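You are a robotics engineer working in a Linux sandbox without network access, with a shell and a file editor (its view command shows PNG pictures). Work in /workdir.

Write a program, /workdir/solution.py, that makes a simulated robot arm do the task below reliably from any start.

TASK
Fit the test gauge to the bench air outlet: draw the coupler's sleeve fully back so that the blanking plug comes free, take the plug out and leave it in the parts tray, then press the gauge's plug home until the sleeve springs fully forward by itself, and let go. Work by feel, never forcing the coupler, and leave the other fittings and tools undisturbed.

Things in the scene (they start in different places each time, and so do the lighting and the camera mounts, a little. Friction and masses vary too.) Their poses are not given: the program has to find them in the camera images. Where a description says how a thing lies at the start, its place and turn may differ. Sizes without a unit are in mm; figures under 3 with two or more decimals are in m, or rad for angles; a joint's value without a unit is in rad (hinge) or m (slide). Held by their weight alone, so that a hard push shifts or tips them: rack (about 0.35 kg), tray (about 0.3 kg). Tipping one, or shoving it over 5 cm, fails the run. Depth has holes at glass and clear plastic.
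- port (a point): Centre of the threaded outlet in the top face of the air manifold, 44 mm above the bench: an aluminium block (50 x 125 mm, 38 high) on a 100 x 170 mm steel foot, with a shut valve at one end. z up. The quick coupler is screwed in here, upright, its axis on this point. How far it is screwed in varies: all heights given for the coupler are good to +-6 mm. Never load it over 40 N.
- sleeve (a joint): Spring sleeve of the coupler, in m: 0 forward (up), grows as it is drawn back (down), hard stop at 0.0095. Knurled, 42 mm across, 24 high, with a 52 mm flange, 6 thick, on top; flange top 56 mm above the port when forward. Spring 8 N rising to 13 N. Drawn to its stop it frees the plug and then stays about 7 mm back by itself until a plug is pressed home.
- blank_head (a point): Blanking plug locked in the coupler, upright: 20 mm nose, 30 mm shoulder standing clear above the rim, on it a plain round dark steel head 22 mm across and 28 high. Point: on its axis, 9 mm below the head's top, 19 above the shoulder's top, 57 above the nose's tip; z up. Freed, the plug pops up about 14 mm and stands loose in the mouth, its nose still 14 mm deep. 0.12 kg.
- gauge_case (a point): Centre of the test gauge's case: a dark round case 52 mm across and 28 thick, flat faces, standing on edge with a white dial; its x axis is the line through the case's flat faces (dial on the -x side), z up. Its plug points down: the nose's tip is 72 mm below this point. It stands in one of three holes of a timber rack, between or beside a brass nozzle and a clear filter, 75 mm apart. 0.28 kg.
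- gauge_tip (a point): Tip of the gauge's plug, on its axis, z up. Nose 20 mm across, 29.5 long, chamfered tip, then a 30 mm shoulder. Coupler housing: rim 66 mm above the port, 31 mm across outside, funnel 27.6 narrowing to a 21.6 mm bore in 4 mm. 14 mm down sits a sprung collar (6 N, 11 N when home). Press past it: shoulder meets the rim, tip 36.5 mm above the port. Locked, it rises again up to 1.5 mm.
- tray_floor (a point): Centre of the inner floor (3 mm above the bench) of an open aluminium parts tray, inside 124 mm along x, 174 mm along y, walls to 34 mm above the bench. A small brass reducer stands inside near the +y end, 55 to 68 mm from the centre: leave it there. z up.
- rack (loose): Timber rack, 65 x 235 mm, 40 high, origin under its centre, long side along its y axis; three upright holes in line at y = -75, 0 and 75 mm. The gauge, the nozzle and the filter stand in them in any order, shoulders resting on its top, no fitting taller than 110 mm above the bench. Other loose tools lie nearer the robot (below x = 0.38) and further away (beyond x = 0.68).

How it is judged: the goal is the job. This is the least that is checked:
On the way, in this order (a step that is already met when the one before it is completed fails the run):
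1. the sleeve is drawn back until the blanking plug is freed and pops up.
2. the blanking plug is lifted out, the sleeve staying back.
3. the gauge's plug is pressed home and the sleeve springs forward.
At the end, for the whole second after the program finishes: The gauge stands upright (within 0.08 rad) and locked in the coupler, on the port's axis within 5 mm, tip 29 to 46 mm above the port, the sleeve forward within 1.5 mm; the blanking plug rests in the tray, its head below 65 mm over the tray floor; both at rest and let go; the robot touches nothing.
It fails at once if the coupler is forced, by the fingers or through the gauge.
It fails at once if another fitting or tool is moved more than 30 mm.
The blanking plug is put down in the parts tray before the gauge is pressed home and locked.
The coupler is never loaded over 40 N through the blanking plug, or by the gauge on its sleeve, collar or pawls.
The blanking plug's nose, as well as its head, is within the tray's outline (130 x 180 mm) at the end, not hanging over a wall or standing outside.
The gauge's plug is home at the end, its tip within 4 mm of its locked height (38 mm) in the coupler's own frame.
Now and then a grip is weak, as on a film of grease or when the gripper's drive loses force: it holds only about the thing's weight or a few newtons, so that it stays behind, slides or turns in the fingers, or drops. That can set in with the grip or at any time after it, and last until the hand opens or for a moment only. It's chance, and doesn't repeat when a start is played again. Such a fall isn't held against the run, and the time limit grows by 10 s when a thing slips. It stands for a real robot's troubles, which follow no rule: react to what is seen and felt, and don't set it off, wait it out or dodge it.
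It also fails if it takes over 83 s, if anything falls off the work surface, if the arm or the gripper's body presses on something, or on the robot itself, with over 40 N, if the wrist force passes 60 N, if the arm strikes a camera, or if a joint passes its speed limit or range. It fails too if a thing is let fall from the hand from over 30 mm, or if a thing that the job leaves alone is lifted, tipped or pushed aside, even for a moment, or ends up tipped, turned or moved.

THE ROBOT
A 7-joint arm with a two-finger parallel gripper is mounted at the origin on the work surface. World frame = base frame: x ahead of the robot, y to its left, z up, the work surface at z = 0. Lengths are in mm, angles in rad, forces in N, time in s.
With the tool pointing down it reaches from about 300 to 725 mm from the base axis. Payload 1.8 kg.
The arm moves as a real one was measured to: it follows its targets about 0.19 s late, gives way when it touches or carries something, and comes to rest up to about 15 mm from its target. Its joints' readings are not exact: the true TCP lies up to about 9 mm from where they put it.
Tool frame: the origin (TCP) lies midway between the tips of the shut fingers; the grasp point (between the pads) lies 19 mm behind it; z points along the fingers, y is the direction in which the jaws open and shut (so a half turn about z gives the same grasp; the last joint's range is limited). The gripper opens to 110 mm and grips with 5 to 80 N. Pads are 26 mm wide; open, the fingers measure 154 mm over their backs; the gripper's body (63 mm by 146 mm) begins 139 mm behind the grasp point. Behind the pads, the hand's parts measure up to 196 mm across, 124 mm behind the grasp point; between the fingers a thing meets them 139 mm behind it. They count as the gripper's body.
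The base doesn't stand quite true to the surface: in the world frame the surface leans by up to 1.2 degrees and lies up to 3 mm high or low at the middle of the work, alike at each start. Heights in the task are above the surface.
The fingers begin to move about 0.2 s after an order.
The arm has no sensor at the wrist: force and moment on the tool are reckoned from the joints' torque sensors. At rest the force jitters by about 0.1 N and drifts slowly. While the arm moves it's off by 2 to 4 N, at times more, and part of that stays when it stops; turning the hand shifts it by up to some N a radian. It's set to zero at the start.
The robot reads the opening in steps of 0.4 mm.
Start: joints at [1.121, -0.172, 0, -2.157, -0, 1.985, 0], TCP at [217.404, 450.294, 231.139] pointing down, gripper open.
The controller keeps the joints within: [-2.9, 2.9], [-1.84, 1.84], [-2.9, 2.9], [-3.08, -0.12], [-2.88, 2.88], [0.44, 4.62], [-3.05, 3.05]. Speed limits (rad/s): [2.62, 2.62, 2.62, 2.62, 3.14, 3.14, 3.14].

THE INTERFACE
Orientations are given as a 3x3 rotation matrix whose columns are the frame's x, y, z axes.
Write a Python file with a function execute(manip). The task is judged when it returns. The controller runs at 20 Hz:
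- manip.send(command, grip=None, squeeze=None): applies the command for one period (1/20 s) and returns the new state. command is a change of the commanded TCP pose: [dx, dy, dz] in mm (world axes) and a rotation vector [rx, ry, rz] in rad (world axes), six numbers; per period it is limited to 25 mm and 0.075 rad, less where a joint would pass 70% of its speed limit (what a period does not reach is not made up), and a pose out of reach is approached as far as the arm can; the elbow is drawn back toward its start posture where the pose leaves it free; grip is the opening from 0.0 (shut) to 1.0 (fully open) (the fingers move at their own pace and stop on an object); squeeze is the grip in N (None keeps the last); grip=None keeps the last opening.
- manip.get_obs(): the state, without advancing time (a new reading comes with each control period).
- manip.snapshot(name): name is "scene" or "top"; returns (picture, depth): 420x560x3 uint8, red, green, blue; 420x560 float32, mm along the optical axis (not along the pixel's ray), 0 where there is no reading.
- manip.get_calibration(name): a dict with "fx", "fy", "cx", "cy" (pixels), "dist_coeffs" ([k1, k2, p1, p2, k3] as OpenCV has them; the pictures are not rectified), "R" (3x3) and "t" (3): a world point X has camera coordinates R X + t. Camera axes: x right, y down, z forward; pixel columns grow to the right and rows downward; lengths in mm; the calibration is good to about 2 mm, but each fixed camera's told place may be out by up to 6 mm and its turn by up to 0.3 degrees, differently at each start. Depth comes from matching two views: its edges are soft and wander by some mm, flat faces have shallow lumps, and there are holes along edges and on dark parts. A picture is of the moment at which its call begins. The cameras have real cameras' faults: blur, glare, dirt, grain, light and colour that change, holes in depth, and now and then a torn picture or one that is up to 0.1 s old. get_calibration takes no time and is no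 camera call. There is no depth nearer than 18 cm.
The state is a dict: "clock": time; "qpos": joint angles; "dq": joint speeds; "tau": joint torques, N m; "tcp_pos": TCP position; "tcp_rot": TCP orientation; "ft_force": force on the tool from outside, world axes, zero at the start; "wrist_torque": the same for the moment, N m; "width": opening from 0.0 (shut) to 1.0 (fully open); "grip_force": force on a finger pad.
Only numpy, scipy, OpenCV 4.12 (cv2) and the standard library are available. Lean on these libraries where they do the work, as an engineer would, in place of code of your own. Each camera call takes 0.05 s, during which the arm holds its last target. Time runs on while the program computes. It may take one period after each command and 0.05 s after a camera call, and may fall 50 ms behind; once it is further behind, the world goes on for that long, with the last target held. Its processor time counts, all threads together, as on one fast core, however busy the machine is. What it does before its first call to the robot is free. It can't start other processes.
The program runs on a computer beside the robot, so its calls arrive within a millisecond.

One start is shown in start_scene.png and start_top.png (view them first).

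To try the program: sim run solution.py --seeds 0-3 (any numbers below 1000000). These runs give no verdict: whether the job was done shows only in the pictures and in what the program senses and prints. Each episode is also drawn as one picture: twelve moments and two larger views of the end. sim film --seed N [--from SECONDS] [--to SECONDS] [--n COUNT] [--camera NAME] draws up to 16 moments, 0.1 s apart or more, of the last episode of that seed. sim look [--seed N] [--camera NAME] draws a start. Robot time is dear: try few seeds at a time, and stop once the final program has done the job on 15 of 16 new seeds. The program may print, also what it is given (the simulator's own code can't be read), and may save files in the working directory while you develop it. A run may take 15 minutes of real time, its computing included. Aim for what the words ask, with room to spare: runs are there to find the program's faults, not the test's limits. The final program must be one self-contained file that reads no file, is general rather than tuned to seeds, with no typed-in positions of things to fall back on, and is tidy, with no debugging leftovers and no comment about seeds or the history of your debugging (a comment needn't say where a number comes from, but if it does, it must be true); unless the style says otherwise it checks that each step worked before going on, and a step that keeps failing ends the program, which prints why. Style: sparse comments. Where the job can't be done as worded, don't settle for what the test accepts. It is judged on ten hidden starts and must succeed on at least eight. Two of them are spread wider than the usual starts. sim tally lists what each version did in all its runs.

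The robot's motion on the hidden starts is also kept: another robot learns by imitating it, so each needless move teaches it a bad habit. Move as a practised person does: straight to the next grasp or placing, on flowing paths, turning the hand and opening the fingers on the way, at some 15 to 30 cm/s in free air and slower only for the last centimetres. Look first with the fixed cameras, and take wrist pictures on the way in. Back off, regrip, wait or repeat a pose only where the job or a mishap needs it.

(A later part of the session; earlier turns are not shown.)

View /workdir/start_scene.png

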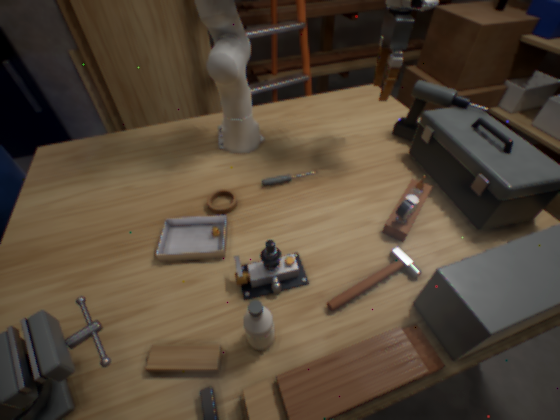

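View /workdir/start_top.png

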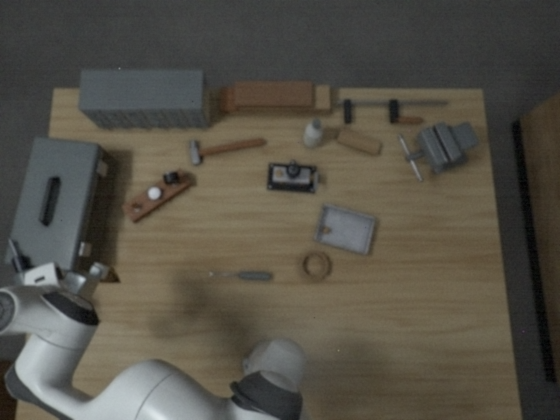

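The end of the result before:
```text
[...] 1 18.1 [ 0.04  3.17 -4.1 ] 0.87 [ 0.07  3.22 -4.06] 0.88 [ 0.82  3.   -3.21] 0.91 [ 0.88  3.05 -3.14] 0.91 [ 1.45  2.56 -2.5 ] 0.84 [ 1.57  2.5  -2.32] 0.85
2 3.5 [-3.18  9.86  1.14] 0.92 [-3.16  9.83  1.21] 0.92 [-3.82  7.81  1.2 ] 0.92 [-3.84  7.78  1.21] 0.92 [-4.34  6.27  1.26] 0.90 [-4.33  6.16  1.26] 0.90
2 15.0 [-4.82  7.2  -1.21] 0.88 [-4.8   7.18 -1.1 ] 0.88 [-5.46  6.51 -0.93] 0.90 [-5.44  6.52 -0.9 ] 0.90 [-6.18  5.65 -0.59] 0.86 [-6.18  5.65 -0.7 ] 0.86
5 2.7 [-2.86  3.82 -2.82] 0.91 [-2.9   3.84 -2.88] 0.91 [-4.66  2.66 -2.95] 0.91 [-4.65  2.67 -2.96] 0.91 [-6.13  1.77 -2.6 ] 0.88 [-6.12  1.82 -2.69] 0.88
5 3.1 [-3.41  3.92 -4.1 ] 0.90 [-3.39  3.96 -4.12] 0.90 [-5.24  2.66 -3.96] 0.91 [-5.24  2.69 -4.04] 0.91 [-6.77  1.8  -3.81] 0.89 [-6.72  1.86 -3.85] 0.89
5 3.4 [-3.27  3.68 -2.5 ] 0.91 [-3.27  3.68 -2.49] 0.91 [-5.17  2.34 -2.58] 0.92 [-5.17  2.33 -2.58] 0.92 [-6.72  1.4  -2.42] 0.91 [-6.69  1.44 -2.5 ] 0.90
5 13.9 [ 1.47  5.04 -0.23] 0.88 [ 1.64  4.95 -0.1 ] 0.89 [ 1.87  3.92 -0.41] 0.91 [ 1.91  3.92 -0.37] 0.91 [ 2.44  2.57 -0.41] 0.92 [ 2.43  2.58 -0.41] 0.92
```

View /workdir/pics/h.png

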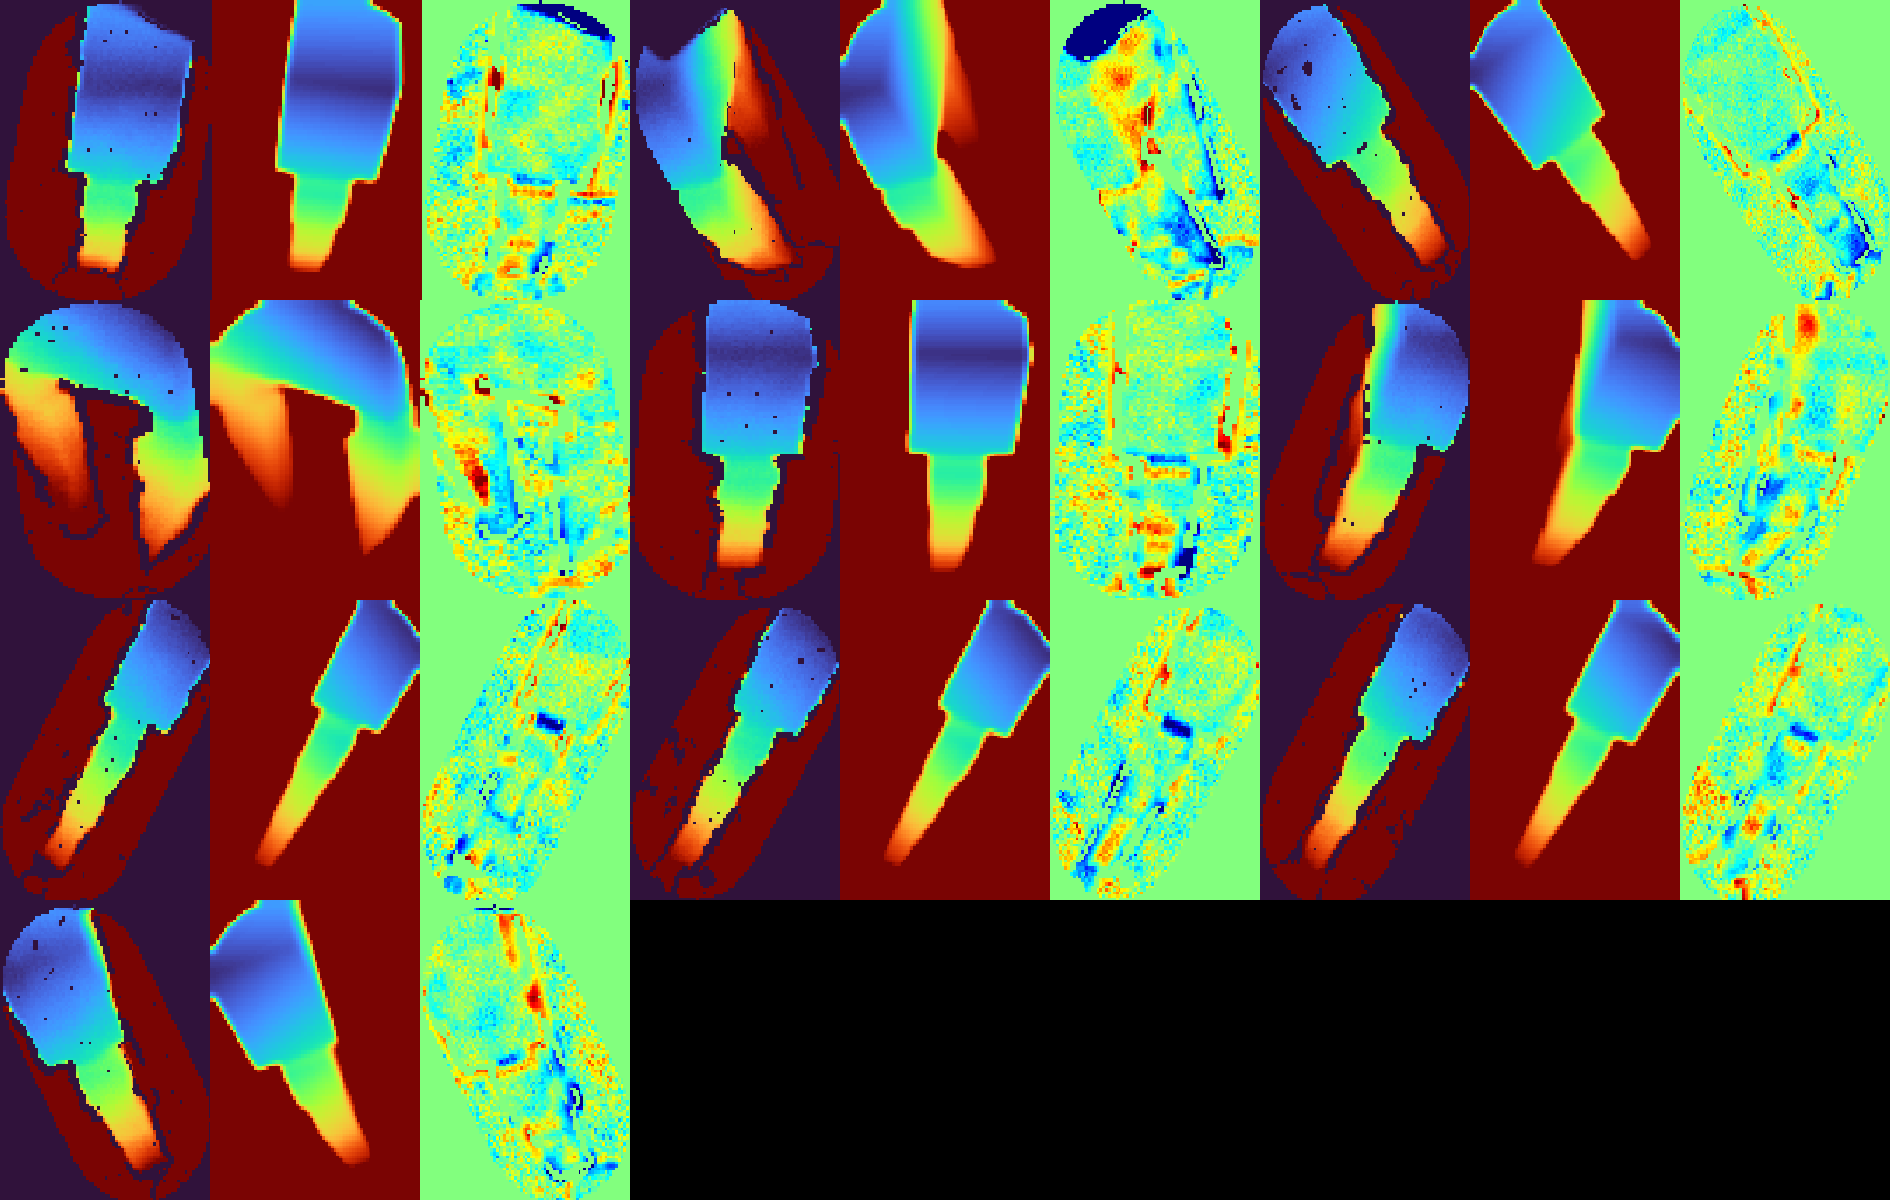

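```bash
cd /workdir; cat > t7.py <<'E'
from t5 import *
T=[]
for s in sys.argv[1:]:
    b,F=rec(s); sc=b.scene; L=pickle.load(open(f'data/r{s}.pkl','rb'))['L']; lv=rot((b.top.lean+b.scene.lean)/2)
    n,o,raw,R,d=[f for f in F if f[1]['grip_force']>35][-1]; R=turn(.033)@R; sh=hand_shape(o['width']*110)
    upright=np.column_stack([R[:,1],R[:,0],-R[:,2]])
    parts=lambda p:[(GAUGE,raw+p[:3]+R@[p[3],0,p[4]],rot(p[5]*R[:,1])@upright),(sh,raw+p[:3],R)]
    bg=cv2.dilate(sc.backdrop,np.ones((1,1)))
    h=max([l for l in L if l['grip_force']>35 and l['clock']>o['clock']],key=lambda l:l['force'][2]); hraw=lv@(h['tcp_pos']-PIVOT)+PIVOT; hR=turn(.033)@h['R']
    for rad,hi in((45,110),(40,60)):
        def parts2(p): return parts(p)+[(COUPLER,b.coupler,np.eye(3))]
        p,a=finish(sc.fit(d,parts2,[-2,4,-2,0,-12,0],[1.5]*5+[.04],[raw+45*R[:,2],raw-hi*R[:,2]],rad,None))
        tip=np.array([p[3],0,p[4]])+rot([0,p[5],0])@[0,0,72]
        print(s,p,round(a,2),'tip err at home',(hraw+p[:3]+hR@tip-b.coupler-[0,0,80.5])@hR, 'h',(raw-b.coupler)[2].round())
        T.append(cv2.resize(tile(sc.debug),(900,400),interpolation=0))
cv2.imwrite('pics/h.png',np.vstack([np.hstack(T[i:i+2]) for i in range(0,len(T),2)]))
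E
python3 t7.py 0 1 2 5
cat >> a6.py <<'E'
    for j in(0,1,3,5):
        im=np.full((300,450,3),255,np.uint8); cv2.line(im,(0,150),(450,150),(0,0,0)); cv2.line(im,(225,0),(225,300),(0,0,0))
        for y in range(-40,41,10): cv2.line(im,(0,150+3*y),(450,150+3*y),(200,200,200))
        for q,e,f in zip(Q[:,j],E[:,j],F):
            if f<4: cv2.circle(im,(int(225+q*700),int(150-e*3)),2,(200,0,0),-1)
        out.append(im)
cv2.imwrite('pics/h2.png',np.vstack([np.hstack(out[i:i+4]) for i in range(0,len(out),4)]))
E
python3 a6.py 0 1 5 >/dev/null
```

View /workdir/pics/h.png

View /workdir/pics/h2.png

```text
0 [ -4.13   3.28   0.21   0.53 -13.42  -0.02] 0.84 tip err at home [-0.86  2.65 -5.68] h 235.0
0 [ -4.45   3.93  -1.07  -0.24 -13.96  -0.02] 0.88 tip err at home [-0.71  2.07 -4.94] h 235.0
1 [ 4.99  3.9  -5.56 -2.09  1.87 -0.01] 0.88 tip err at home [0.66 1.65 1.49] h 240.0
1 [ 5.37  4.77 -3.52 -1.33  3.45 -0.01] 0.88 tip err at home [0.94 0.86 1.03] h 240.0
2 [ -2.83   8.09  -3.79  -0.37 -10.29  -0.02] 0.88 tip err at home [-1.37  1.63 -0.88] h 235.0
2 [ -2.87   7.93  -3.89  -0.22 -10.3   -0.02] 0.87 tip err at home [-1.41  1.64 -0.8 ] h 235.0
5 [ -4.64   2.65  -2.    -0.17 -13.25   0.06] 0.77 tip err at home [-0.83 -0.35 -1.35] h 237.0
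5 [ -6.03   5.57 -13.08   0.28 -23.8    0.05] 0.73 tip err at home [-0.5   2.77 -0.78] h 237.0
```

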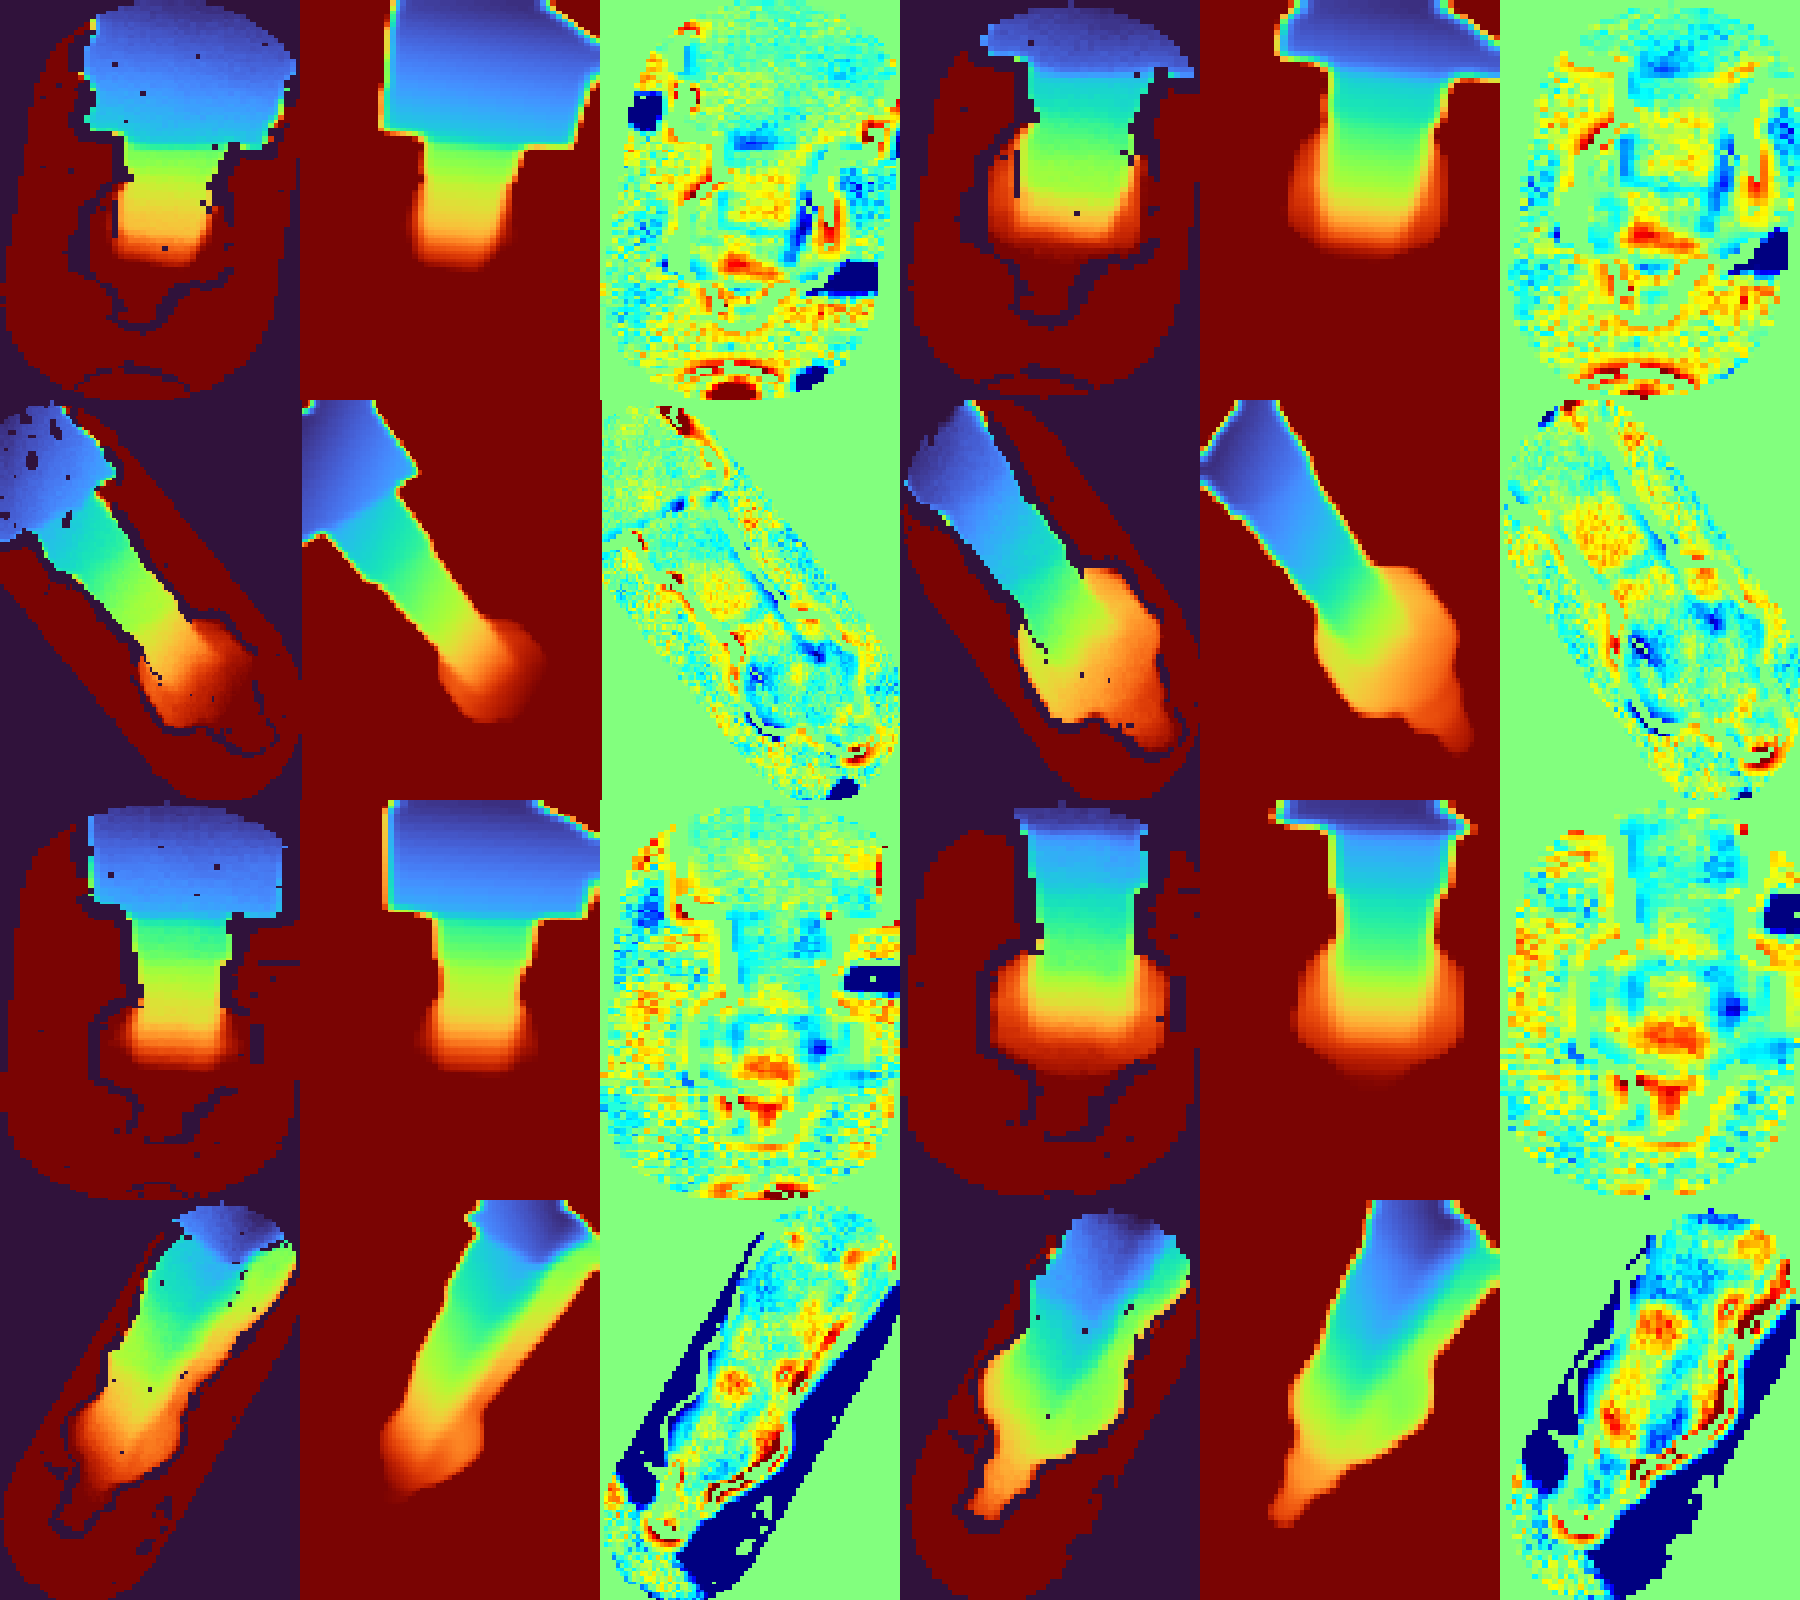

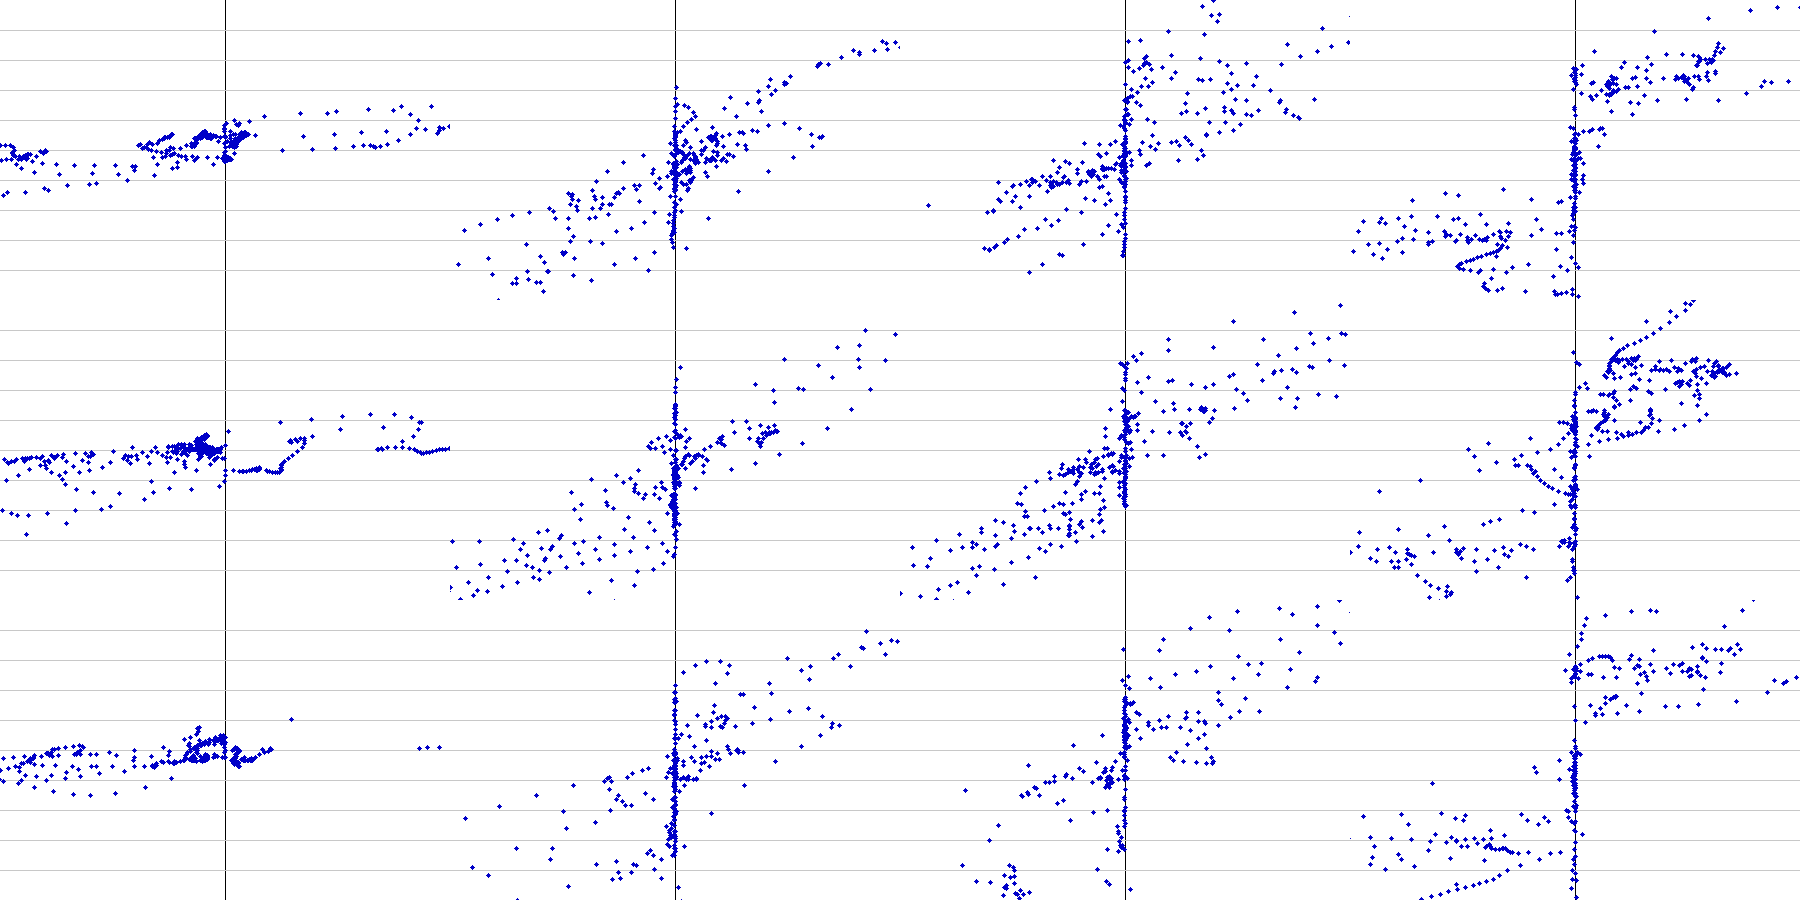

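```bash
cd /workdir; python3 - <<'E'
s=open('p_see.py').read()
s=s.replace('''class Failure(Exception):
    pass
''','''class Failure(Exception):
    """The job cannot go on."""


class Mishap(Exception):
    """The step is to be tried again."""
''')
s=s.replace("def fit(self, depth, parts, guess, steps, ends, radius, backdrop=None):","def fit(self, depth, parts, guess, steps, ends, radius, bare=False):")
s=s.replace("""        behind = -self.eye[2] / self.rays[window][..., 2] if backdrop is None else backdrop[window]
""","""        behind = -self.eye[2] / self.rays[window][..., 2] if bare else np.fmax(self.backdrop[window], depth[window])
""").replace("agrees (0 to 1).","agrees (0 to 1). Behind the parts is the bare bench, or else what was there at the start.")
s=s.replace("at(guess, 135)], 40))","at(guess, 135)], 40, True))").replace("at(guess, 90)], 45))","at(guess, 90)], 45, True))")
s=s.replace("        self.debug = (np.where(seen, measured, np.nan), model, error / spread * seen)\n","        self.debug = (np.where(seen, measured, np.nan), model, error / spread * seen)  #DEV\n")
s=s.replace("        self.find_gauge(top.first, scene.first)\n","""        self.gauge, self.gauge_yaw = self.find_gauge()
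""")
s=s.replace("def find_gauge(self, top_depth, scene_depth):","def find_gauge(self):").replace("top_depth","self.top.first").replace("scene_depth","self.scene.first")
s=s.replace("self.gauge, self.gauge_yaw = at(fine,","return at(fine,")
open('p_see.py','w').write(s)

s=open('p_arm.py').read()
s=s.replace('''STICTION = np.array([4, 7, 4, 8, 9, 14, 7]) * 1e-3  # target lead that frees each joint, rad
''','''STICTION = np.array([3, 8, 3, 9, 10, 19, 10]) * 1e-3  # target lead that frees each joint, rad
DRAG = np.array([0.02, 0.08, 0.02, 0.08, 0.03, 0.03, 0.02])  # each joint's lag beyond LAG, s
TWIST = 0.033  # the hand's turn about its axis beyond what the joints read, rad
''')
a=s.index("class Arm"); b=s.index("    def follow(")
s=s[:a]+'''class Arm:
    """Servo on the measured pose, with a lateral give for work in contact."""

    def __init__(self, manip, lean):
        self.manip, self.level = manip, rot(lean)
        # What must be added to the joints' idea of the TCP; offset glides toward seen_offset.
        self.offset, self.seen_offset = np.zeros(3), np.zeros(3)
        self.loads, self.zero, self.raws = [], np.zeros(3), []
        self.read(manip.get_obs())
        self.goal, self.goal_R = self.pos, self.R
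        self.sent, self.sent_R = self.pos, self.R
        self.trim, self.lead, self.error = np.zeros(6), np.zeros(6), np.zeros(6)
        self.drift, self.velocity = np.zeros(3), np.zeros(3)
        self.past = [(self.clock, self.pos, self.R)]
        self.opening = self.opening_goal = 110.0
        self.finger_speed, self.squeeze = 150.0, 20.0
        self.task = None  # a generator that is advanced once a period
        self.held_width = None

    def read(self, obs):
        self.obs, self.clock, self.width = obs, obs["clock"], 110 * obs["width"]
        self.raw = self.level @ (obs["tcp_pos"] - PIVOT) + PIVOT
        self.raws = self.raws[-1:] + [self.raw]
        self.pos, self.R = self.raw + self.offset, self.level @ obs["tcp_rot"] @ turn(-TWIST)
        load = np.array(obs["ft_force"], float)
        if self.R[2, 2] < -0.98:
            # With the hand upright, the moment about the wrist is the steadier measure of side load.
            load[:2] = np.array([-obs["wrist_torque"][1], obs["wrist_torque"][0]]) / WRIST_TO_TIP
        self.loads = self.loads[-5:] + [load]
        self.force = load - self.zero

    def tare(self):
        self.zero = np.mean(self.loads, axis=0)
        self.force = self.loads[-1] - self.zero

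    def fingers(self, opening, speed=150.0):
        if opening > 0 and self.opening < self.width - 10:
            self.opening = self.width - 2
        self.opening_goal, self.finger_speed = opening, speed

    def step(self, goal=None, R=None, give=False, pushing=False):
        """One control period. give: yield to side loads; pushing: the height is not servoed."""
        if self.task and next(self.task, True):
            self.task = None
        self.goal = self.goal if goal is None else goal
        self.goal_R = self.goal_R if R is None else R
        self.offset = self.offset + limited(self.seen_offset - self.offset, 1.5)
        side = at(self.force, 0) * give
        side = limited(side - limited(side, 0.9), 4)
        if side.any():
            slip = 0.5 * at(self.raw - self.past[-1][1], 0)
            self.drift = self.drift + slip
            self.trim[:3] += 5 * side * DT - slip
            self.past = [(t, p + slip, r) for t, p, r in self.past]
        target = self.goal + self.drift - self.offset

        k = np.interp(self.clock - LAG, [p[0] for p in self.past], range(len(self.past)))
        (_, p0, R0), (_, p1, R1) = self.past[int(k)], self.past[min(int(k) + 1, len(self.past) - 1)]
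        due, due_R = p0 + (k % 1) * (p1 - p0), rot((k % 1) * rotvec(R1 @ R0.T)) @ R0
        error = np.r_[limited(due - self.raw, 12), 0.5 * limited(rotvec(due_R @ self.R.T), 0.03)]
        if pushing:
            error[2:] = self.error[2:] = 0
        self.trim = np.clip(self.trim + 3 * DT * error, *np.outer([-1, 1], [50] * 3 + [0.1] * 3))

        _, last, last_R = self.past[-1]
        velocity = np.r_[target - last, rotvec(self.goal_R @ last_R.T)] / DT
        self.velocity = velocity[:3]
        scale = np.array([1, 1, 1, 300, 300, 300])
        J = jacobian(self.obs["qpos"], self.obs["tcp_pos"]) * scale[:, None]
        inverse = J.T @ np.linalg.inv(J @ J.T + 100 * np.eye(6))
        rates = inverse @ (scale * velocity)
        # Joints that already slide for the elbow's sake need no freeing.
        elbow = self.obs["dq"] - inverse @ J @ self.obs["dq"]
        urge = rates + inverse @ (scale * (3 * error + np.r_[2 * side, 0, 0, 0])) + 2 * elbow
        self.lead += 0.5 * (J @ (STICTION * np.tanh(urge / 0.018) + DRAG * rates) / scale - self.lead)

        extra = self.trim + self.lead + 0.3 * error + 0.05 * (error - self.error) / DT
        self.error = error
        move = limited(target + extra[:3] - self.sent, 24)
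        spin = limited(rotvec(rot(extra[3:]) @ self.goal_R @ self.sent_R.T), 0.07)
        self.sent, self.sent_R = self.sent + move, rot(spin) @ self.sent_R
        self.opening += np.clip(self.opening_goal - self.opening, -self.finger_speed * DT, self.finger_speed * DT)
        self.read(self.manip.send(np.r_[move @ self.level, spin @ self.level],
                                  grip=self.opening / 110, squeeze=self.squeeze))
        self.past = self.past[-8:] + [(self.clock, target, self.goal_R)]
        if self.held_width and self.width < self.held_width - 9:
            self.held_width = None
            raise Mishap("it slipped out of the fingers")

    def rest(self, seconds, **mode):
        for _ in range(round(seconds / DT)):
            self.step(**mode)

    def stay(self):
        """Take the present place as the goal, without a jump in the command."""
        self.trim[:3] += self.goal + self.drift - self.pos
        self.goal, self.drift = self.pos, np.zeros(3)
        self.past = [(self.clock, self.raw, self.goal_R)]

    def relabel(self, offset):
        """Change the offset without moving."""
        self.goal, self.pos = self.goal + offset - self.offset, self.raw + offset
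        self.offset = self.seen_offset = offset

    def miss(self):
        return self.goal + self.drift - self.raw - self.seen_offset

    def settle(self, tolerance, seconds):
        for _ in range(round(seconds / DT)):
            if norm(self.miss()) < tolerance:
                break
            self.step()

    def look(self, task):
        self.task = task
        while self.task:
            self.step()

'''+s[b:]
s=s.replace("min(self.speed, v[0])","np.clip(self.velocity @ (points[1] - points[0]) / ds[0], 0, v[0])")
s=s[:s.index("    def go(")]+'''    def go(self, place, speed, R=None, **mode):
        for _, goal, rotation in self.follow([(line(self.goal, place), speed)], R):
            self.step(goal, rotation, **mode)

    def halt(self):
        self.task = None
        while norm(self.velocity) > 40:
            self.step(self.goal + limited(self.velocity, norm(self.velocity) - 40) * DT)

    def push(self, speed):
        self.step(self.goal - UP * speed * DT, give=True, pushing=True)

    def ease(self):
        """Take the load off a contact."""
        for _ in range(40):
            depth = self.pos[2] - self.goal[2]
            if depth < 2 or self.force[2] < 1:
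                break
            self.push(-np.clip(9 * depth, 30, 120))
        self.stay()

'''
open('p_arm.py','w').write(s)
E
cat > p_job.py <<'E'

# ---------------------------------------------------------------- the job

CRUISE = 280.0
PLUG_HANG = 42.0  # from the TCP down to the tip of the held plug
GAUGE_BITE = 12.0  # from the case's centre down to the TCP
FACES_IN_JAWS = pointing_down(0).T  # the gauge's rotation in the hand


class Job:
    def __init__(self, manip):
        self.bench = bench = Bench(manip)
        self.arm = Arm(manip, (bench.top.lean + bench.scene.lean) / 2)
        self.coupler = bench.coupler
        # With the jaws along the camera's line of sight, the camera sees what they cannot feel.
        sight = bench.scene.eye - self.coupler
        self.coupler_yaw = np.arctan2(sight[1], sight[0])
        self.coupler_offset = np.zeros(3)
        self.held_centre, self.held_R = None, None
        self.sighted = False

    def hand_pose(self, place, yaw, slack):
        """Hand rotation with the jaws along yaw (within slack), by the least turn the last joint allows."""
        options = []
        for candidate in yaw + np.pi * np.arange(-3, 4):
            joint = np.arctan2(place[1], place[0]) - candidate - np.pi / 2
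            excess = joint - np.clip(joint, -2.8, 2.8)
            if abs(excess) <= slack:
                options.append((abs(joint - self.arm.obs["qpos"][6]), candidate + excess))
        return pointing_down(min(options)[1])

    def route(self, start, above, hang):
        """The lowest arc over the things on the bench."""
        rise = min(25, norm(at(above - start, 0)) / 4)
        for height in max(start[2], above[2]) + rise + np.arange(0, 100, 10):
            path = arc(start, above, height)
            open_air = path[(np.hypot(*(path - start).T[:2]) > 50) & (np.hypot(*(path - above).T[:2]) > 50)]
            if np.all(open_air[:, 2] - hang > np.minimum(self.bench.height_at(open_air), 170) + 25):
                break
        return path

    def travel(self, place, R, drop, speed, clear_z=0, snug=0, hang=0, end_speed=0, path=None):
        """Generator of the leg number: rise (0: slowly out of a hole, 1: to clear_z), cross over (2),
        then come straight down the last `drop` mm to the place (3)."""
        arm = self.arm
        out = arm.goal + snug * UP
        clear, above = at(out, max(clear_z, out[2])), place + drop * UP
        legs = [(line(arm.goal, out), 65), (line(out, clear), 180),
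                (self.route(clear, above, hang) if path is None else path, CRUISE), (line(above, place), speed)]
        arm.tare()
        for leg, goal, rotation in arm.follow(legs, R, 2, end_speed):
            if leg == 2:
                arm.drift = 0.85 * arm.drift
            arm.step(goal, rotation, give=leg == 0)
            yield leg
            if norm(arm.force) > 22:
                raise Mishap("the hand met something on its way")

    def travel_looking(self, look, place, R, drop, speed, **how):
        """As travel, with a picture taken as the hand starts to come straight down."""
        arm, self.sighted = self.arm, False
        for leg in self.travel(place, R, drop, speed, **how):
            if look and leg == 3 and arm.pos[2] < place[2] + drop:
                arm.task, look = look, None
            yield leg
        arm.look(look or arm.task)

    def shot(self):
        """A scene picture and the hand as it was then; pictures run a little late."""
        arm = self.arm
        return self.bench.scene.frame(), np.mean(arm.raws, axis=0), arm.R, hand_shape(arm.width)

    def sight_hand(self):
        """Generator: find the hand in the scene camera and correct the arm's idea of its place."""
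        arm = self.arm
        for _ in range(3):
            depth, raw, R, hand = self.shot()
            found, agreement = yield from self.bench.scene.fit(
                depth, lambda p: [(hand, raw + p, R)], arm.offset, [1.5] * 3,
                [arm.pos - 20 * R[:, 2], arm.pos - 140 * R[:, 2]], 55)
            LOG('hand', found, agreement, arm.offset)
            if agreement > 0.68 and norm(found) < 30:
                arm.seen_offset, self.sighted = found, True
                return

    def grasp(self, size, squeeze):
        arm = self.arm
        arm.tare()
        arm.squeeze = squeeze
        arm.fingers(0, 70)
        firm = 0
        for _ in range(50):
            arm.step(give=True)
            firm += arm.obs["grip_force"] > 0.7 * squeeze or arm.opening == 0
            if firm >= 5 and (norm(arm.force[:2]) < 1.5 or firm >= 14):
                break
        arm.fingers(0, 1000)
        LOG('grasp', arm.width, arm.obs['grip_force'], arm.pos, arm.drift, arm.force)
        if abs(arm.width - size) > 7:
            raise Mishap("the fingers did not close on it")
        arm.held_width = arm.width

    def release(self, opening):
        arm = self.arm
        arm.held_width, shut = None, arm.width
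        arm.fingers(opening, 100)
        for _ in range(20):
            arm.step(pushing=True)
            if arm.width > min(shut + 10, opening - 2):
                break
        arm.stay()

    # ------------------------------------------------------------ sleeve and plug

    def draw_sleeve(self):
        """Press the flange down with the fingertips, one on either side of the plug."""
        arm, flange = self.arm, self.coupler + UP * FLANGE_Z
        near, drop = flange + 12 * UP, 78
        t = np.linspace(0, 1, 400)[:, None]
        corner = at(near, max(arm.goal[2], near[2] + drop + 10))
        path = (1 - t) ** 2 * arm.goal + 2 * t * (1 - t) * corner + t ** 2 * (near + drop * UP)
        arm.fingers(62)
        for _ in self.travel_looking(self.sight_hand(), near, self.hand_pose(near, self.coupler_yaw, 0.5),
                                     drop, 70, end_speed=35, path=path):
            if self.sighted:
                arm.fingers(41, 60)
        if not self.sighted:
            raise Mishap("the hand is not seen above the coupler")
        arm.fingers(41, 60)
        for _ in range(20):
            if norm(arm.miss()[:2]) < 2.5 and arm.width < 50:
                break
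            arm.step()
        arm.tare()
        LOG('near', arm.pos - flange, arm.width)
        touch, stalled = None, 0
        while stalled < 2 and arm.force[2] < 28:
            before = arm.pos[2]
            arm.push(35 if touch is None else 45)
            if touch is None and arm.force[2] > 4.5:
                touch = arm.pos[2]
            stalled = stalled + 1 if arm.force[2] > 19 and before - arm.pos[2] < 0.35 else 0
            if arm.pos[2] < flange[2] - SLEEVE_TRAVEL - 12 or arm.goal[2] < flange[2] - 90:
                arm.ease()
                raise Mishap("the fingertips missed the sleeve")
        stop = arm.pos[2]
        LOG('sleeve', touch - flange[2], stop - flange[2], arm.force, arm.pos - flange)
        arm.ease()
        LOG('eased', arm.pos - flange, arm.force)
        if touch - stop < SLEEVE_TRAVEL - 2.5:
            raise Mishap("the sleeve did not go back to its stop")
        arm.relabel(arm.offset + UP * (flange[2] - SLEEVE_TRAVEL - 1 - stop))
        self.coupler_offset = arm.offset

    def take_plug(self):
        arm = self.arm
        grip = self.coupler + UP * (PLUG_TIP_Z + PLUG_POP + PLUG_HANG)
        arm.go(grip, 120)
        arm.settle(2.5, 0.6)
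        self.grasp(20, 25)
        LOG('felt', (arm.pos - grip) @ arm.R)

    def lay_plug(self):
        arm, bench = self.arm, self.bench
        spot = at(bench.tray - 18 * turn(bench.tray_yaw)[:, 1], TRAY_FLOOR_Z + PLUG_HANG)
        R = self.hand_pose(spot, np.arctan2(arm.R[1, 1], arm.R[0, 1]), 1.0)
        for leg in self.travel(spot + 14 * UP, R, 40, 100, arm.goal[2] + 28, 20, PLUG_HANG, 22):
            if leg < 2 and arm.force[2] < -10:
                arm.go(arm.pos, 100)
                raise Mishap("the plug is still locked")
            if leg == 3 and arm.force[2] > 6:
                break
        else:
            arm.tare()
        while arm.force[2] < 3:
            arm.step(arm.goal - UP * 22 * DT)
            if arm.goal[2] < spot[2] - 28:
                raise Failure("the tray's floor is not felt")
        LOG('tray', arm.pos - spot, arm.force, arm.width)
        arm.ease()
        self.release(56)

    # ------------------------------------------------------------ gauge

    def take_gauge(self):
        arm, bench = self.arm, self.bench
        grip = bench.gauge - GAUGE_BITE * UP
        for _ in self.travel_looking(self.sight_hand(), grip, self.hand_pose(grip, bench.gauge_yaw, 0.1),
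                                     85, 85, clear_z=arm.goal[2] + 35):
            if self.sighted and norm(arm.miss()[:2]) < 3:
                arm.fingers(46, 40)
        arm.settle(2.5, 0.8)
        LOG('at gauge', arm.pos - grip)
        self.grasp(27, 50)
        self.held_centre, self.held_R = np.array([0, 0, -GAUGE_BITE]), FACES_IN_JAWS

    def held_tip(self):
        return self.held_centre - GAUGE_DROP * self.held_R[:, 2]

    def sight_gauge(self):
        """Generator: find the gauge in the hand, and shift the arm's offset so that the tip goes where meant."""
        arm, meant = self.arm, self.held_tip()
        centre, held_R = self.held_centre, self.held_R
        for _ in range(3):
            depth, raw, R, hand = self.shot()

            def parts(p):
                return [(GAUGE, raw + p[:3] + R @ (centre + [p[3], 0, p[4]]), R @ rot([0, p[5], 0]) @ held_R),
                        (hand, raw + p[:3], R)]
            found, agreement = yield from self.bench.scene.fit(
                depth, parts, np.r_[self.coupler_offset, 0, 0, 0], [1.5] * 5 + [0.04],
                [arm.pos + R @ meant + 12 * UP, arm.pos - 110 * R[:, 2]], 45)
            LOG('held', found, agreement, (found[:3] - self.coupler_offset) @ R)
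            if agreement > 0.68:
                self.held_centre, self.held_R = centre + [found[3], 0, found[4]], rot([0, found[5], 0]) @ held_R
                offset = at(found, self.coupler_offset[2])
                arm.seen_offset, self.sighted = offset + R @ (self.held_tip() - meant), True
                return

    def fit_gauge(self):
        arm = self.arm
        R = self.hand_pose(self.coupler, self.coupler_yaw, 0.5)
        rim = self.coupler + UP * RIM_Z - R @ self.held_tip()
        hang = rim[2] - self.coupler[2] - RIM_Z
        for leg in self.travel_looking(self.sight_gauge(), rim + 6 * UP, R, 55, 55, clear_z=108 + hang,
                                       snug=34, hang=hang, end_speed=22):
            if leg == 2:
                arm.seen_offset = self.coupler_offset
        for _ in range(20):
            if norm(arm.miss()[:2]) < 1.5:
                break
            arm.step()
        arm.tare()
        LOG('over rim', arm.pos - rim)
        stalled = 0
        while stalled < 2 and arm.force[2] < 27 and arm.pos[2] > rim[2] - NOSE - 8:
            before = arm.pos[2]
            arm.push(22 if arm.pos[2] > rim[2] - 5 else 40)
            stalled = stalled + 1 if arm.force[2] > 18 and before - arm.pos[2] < 0.35 else 0
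        LOG('home', arm.pos - rim, arm.force, (arm.pos - rim) @ arm.R)
        arm.ease()
        LOG('eased', arm.pos - rim, arm.force)
        self.release(56)
        arm.go(arm.goal + 65 * UP, 150)
        arm.rest(0.3)


def execute(manip):
    try:
        job = Job(manip)
        job.draw_sleeve()
        job.take_plug()
        job.lay_plug()
        job.take_gauge()
        job.fit_gauge()
    except (Failure, Mishap) as failure:
        LOG("Stopped:", failure)
        job.arm.rest(2)
E
sed -i 's/55,sc.backdrop))/55))/' t3.py t5.py; bash run.sh 3,4,6,7; python3 pl.py 3
```

View /workdir/pics/p.png

```text
seed 3: ran (28.44 s, 0.24 s of it while the program computed)
  peaks (forces smoothed over 0.04 s; joint_speed as a share of its limit): {'wrist_N': 21.55, 'joint_speed': 0.32}
  printed:
    0.68 gauge [546.93 -12.84   0.62] [544.73  -7.37   0.55] 0.93
    4.83 hand [ 2.53  7.92 -1.57] 0.93 [0. 0. 0.]
    5.63 near [ 1.22  2.12 23.54] 47.04
    7.08 sleeve 0.58 -9.86 [-3.96  2.84 20.65] [ 0.4   0.14 -9.86]
    7.33 eased [ 1.29 -0.33 -5.6 ] [-0.52  0.05 -0.59]
    8.58 grasp 23.89 25.0 [ 510.88 -407.54  137.61] [0. 0. 0.] [-0.34  0.83 -3.08]
    8.58 felt [-4.53  1.39  4.18]
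    14.03 tray [ 0.12 -0.26 -9.49] [-0.2  -0.63  5.71] 23.89
    17.23 hand [-2.63  4.98 -3.52] 0.92 [ 2.53  7.92 -2.21]
    17.98 at gauge [-1.09 -0.96  0.27]
    19.18 grasp 25.76 49.86 [546.82  -9.57  73.95] [ 2.13 -2.18  0.  ] [-1.7  -1.1   7.23]
    22.58 held [ 2.68  5.13 -4.81 -2.87  3.91 -0.01] 0.87 [2.53 1.14 2.6 ]
    23.33 over rim [1.13 0.87 8.72]
    25.43 home [ -1.64  -0.39 -27.87] [-3.42  2.12 19.91] [-0.71  2.04 27.84]
    25.68 eased [ -1.75  -0.4  -25.42] [-0.77 -0.35 -0.16]
seed 4: ran (27.72 s, 0.17 s of it while the program computed)
  peaks (forces smoothed over 0.04 s; joint_speed as a share of its limit): {'wrist_N': 23.86, 'joint_speed': 0.28}
  printed:
    0.67 gauge [461.02 349.88   0.07] [459.54 350.52   0.14] 0.94
    4.02 hand [-2.74  4.67 -3.48] 0.94 [0. 0. 0.]
    4.72 near [-1.3   0.91 21.44] 46.66
    6.22 sleeve 0.27 -10.54 [-4.96  0.54 21.82] [  0.56   0.8  -10.54]
    6.47 eased [ 1.34  0.98 -6.85] [-0.69 -0.27 -0.7 ]
    8.22 grasp 19.41 24.63 [627.4  -67.23 132.52] [-0.73 -0.34  0.  ] [ 1.62  0.86 -3.32]
    8.22 felt [-0.41 -0.57  1.94]
    11.97 tray [ 1.61  0.55 -4.03] [0.46 0.69 3.93] 19.04
    16.57 hand [-9.41  4.   -4.21] 0.9 [-2.74  4.67 -3.44]
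    17.32 at gauge [-1.95  1.    0.1 ]
    18.52 grasp 25.76 49.95 [461.38 352.51  74.61] [1.87 2.   0.  ] [-1.89 -0.52  9.44]
    22.17 held [-3.01  5.2  -3.95 -1.85  4.58  0.02] 0.78 [ 0.46 -0.36  0.5 ]
    22.72 over rim [-0.83  0.84 14.76]
    24.77 home [  1.99  -1.11 -26.72] [-3.26 -0.01 19.55] [-1.14  1.77 26.73]
    25.02 eased [  2.17  -1.07 -24.33] [-1.06 -0.44 -0.92]
seed 6: ran (25.97 s, 0.17 s of it while the program computed)
  peaks (forces smoothed over 0.04 s; joint_speed as a share of its limit): {'wrist_N': 23.31, 'joint_speed': 0.43}
  printed:
    0.68 gauge [ 575.94 -310.03   -0.08] [ 577.8  -306.46   -0.15] 0.94
    2.83 hand [-4.48  4.61 -3.81] 0.91 [0. 0. 0.]
    3.48 near [ 0.16 -1.29 23.11] 49.28
    5.03 sleeve -0.19 -11.01 [-4.26 -3.62 21.65] [ -0.13   1.32 -11.01]
    5.28 eased [ 0.32  1.8  -6.83] [-0.84 -0.19 -0.56]
    6.53 grasp 16.05 28.11 [526.42 381.83 127.29] [-4.92 -4.7   0.  ] [-0.56 -0.67 -2.4 ]
    6.53 felt [-6.6  1.3  3.7]
    10.57 tray [ 0.33 -0.14 -9.03] [-1.44 -0.7   7.98] 16.05
    13.38 hand [2.67 8.11 0.53] 0.79 [-4.48  4.61 -3.3 ]
    14.93 at gauge [ 3.68 -0.81  2.24]
    15.68 grasp 25.76 49.93 [ 578.07 -304.87   69.49] [0. 0. 0.] [ 0.9  -0.07 -0.85]
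    20.27 held [-5.77  6.99 -3.46 -1.32 -3.99  0.01] 0.91 [0.56 2.65 0.18]
    20.93 over rim [ 0.3  -1.27  8.75]
    22.98 home [  0.71   0.54 -28.37] [-3.03 -1.11 20.01] [-0.42  0.4  28.38]
    23.27 eased [  0.43   0.53 -25.85] [-0.22 -0.01 -3.06]
seed 7: ran (26.71 s, 0.21 s of it while the program computed)
  peaks (forces smoothed over 0.04 s; joint_speed as a share of its limit): {'wrist_N': 22.69, 'joint_speed': 0.34}
  printed:
    0.66 gauge [ 533.71 -473.02   -0.25] [ 528.66 -470.55   -0.26] 0.95
    3.26 hand [-5.4   7.74  2.37] 0.91 [0. 0. 0.]
    3.96 near [-0.26 -0.7  22.72] 46.66
    5.11 sleeve 5.6 -4.73 [-5.54 -0.75 22.81] [ 1.28  0.09 -4.73]
    5.36 eased [ 2.8   0.26 -0.89] [0.02 0.1  0.8 ]
    6.61 grasp 19.04 26.78 [426.77  52.96 132.21] [-2.98 -1.4   0.  ] [0.84 0.15 0.79]
    6.61 felt [-3.2  -2.63  3.55]
    10.36 tray [ 0.7  -0.01 -6.2 ] [-1.63 -0.58  7.  ] 19.04
    15.01 hand [-1.31  5.23 -4.55] 0.92 [-5.4   7.74 -3.39]
    15.91 at gauge [-0.07  1.36  1.98]
    16.91 grasp 25.76 49.97 [ 529.81 -472.14   73.79] [ 1.16 -1.62  0.  ] [-1.29  0.71  5.12]
    20.81 held [-3.31  5.41 -3.67 -3.63  4.76 -0.02] 0.9 [-1.29  2.85  0.3 ]
    21.56 over rim [-0.67  1.14  7.73]
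    23.71 home [  0.66  -1.66 -28.54] [-5.75 -1.09 20.85] [-1.63  0.75 28.54]
    23.96 eased [  0.51  -1.62 -26.27] [-1.03 -1.35 -9.84]
seed 3 drawn, picture: /workdir/pics/film_25_3.png
seed 4 drawn, picture: /workdir/pics/film_25_4.png
seed 6 drawn, picture: /workdir/pics/film_25_6.png
seed 7 drawn, picture: /workdir/pics/film_25_7.png
4 run
```

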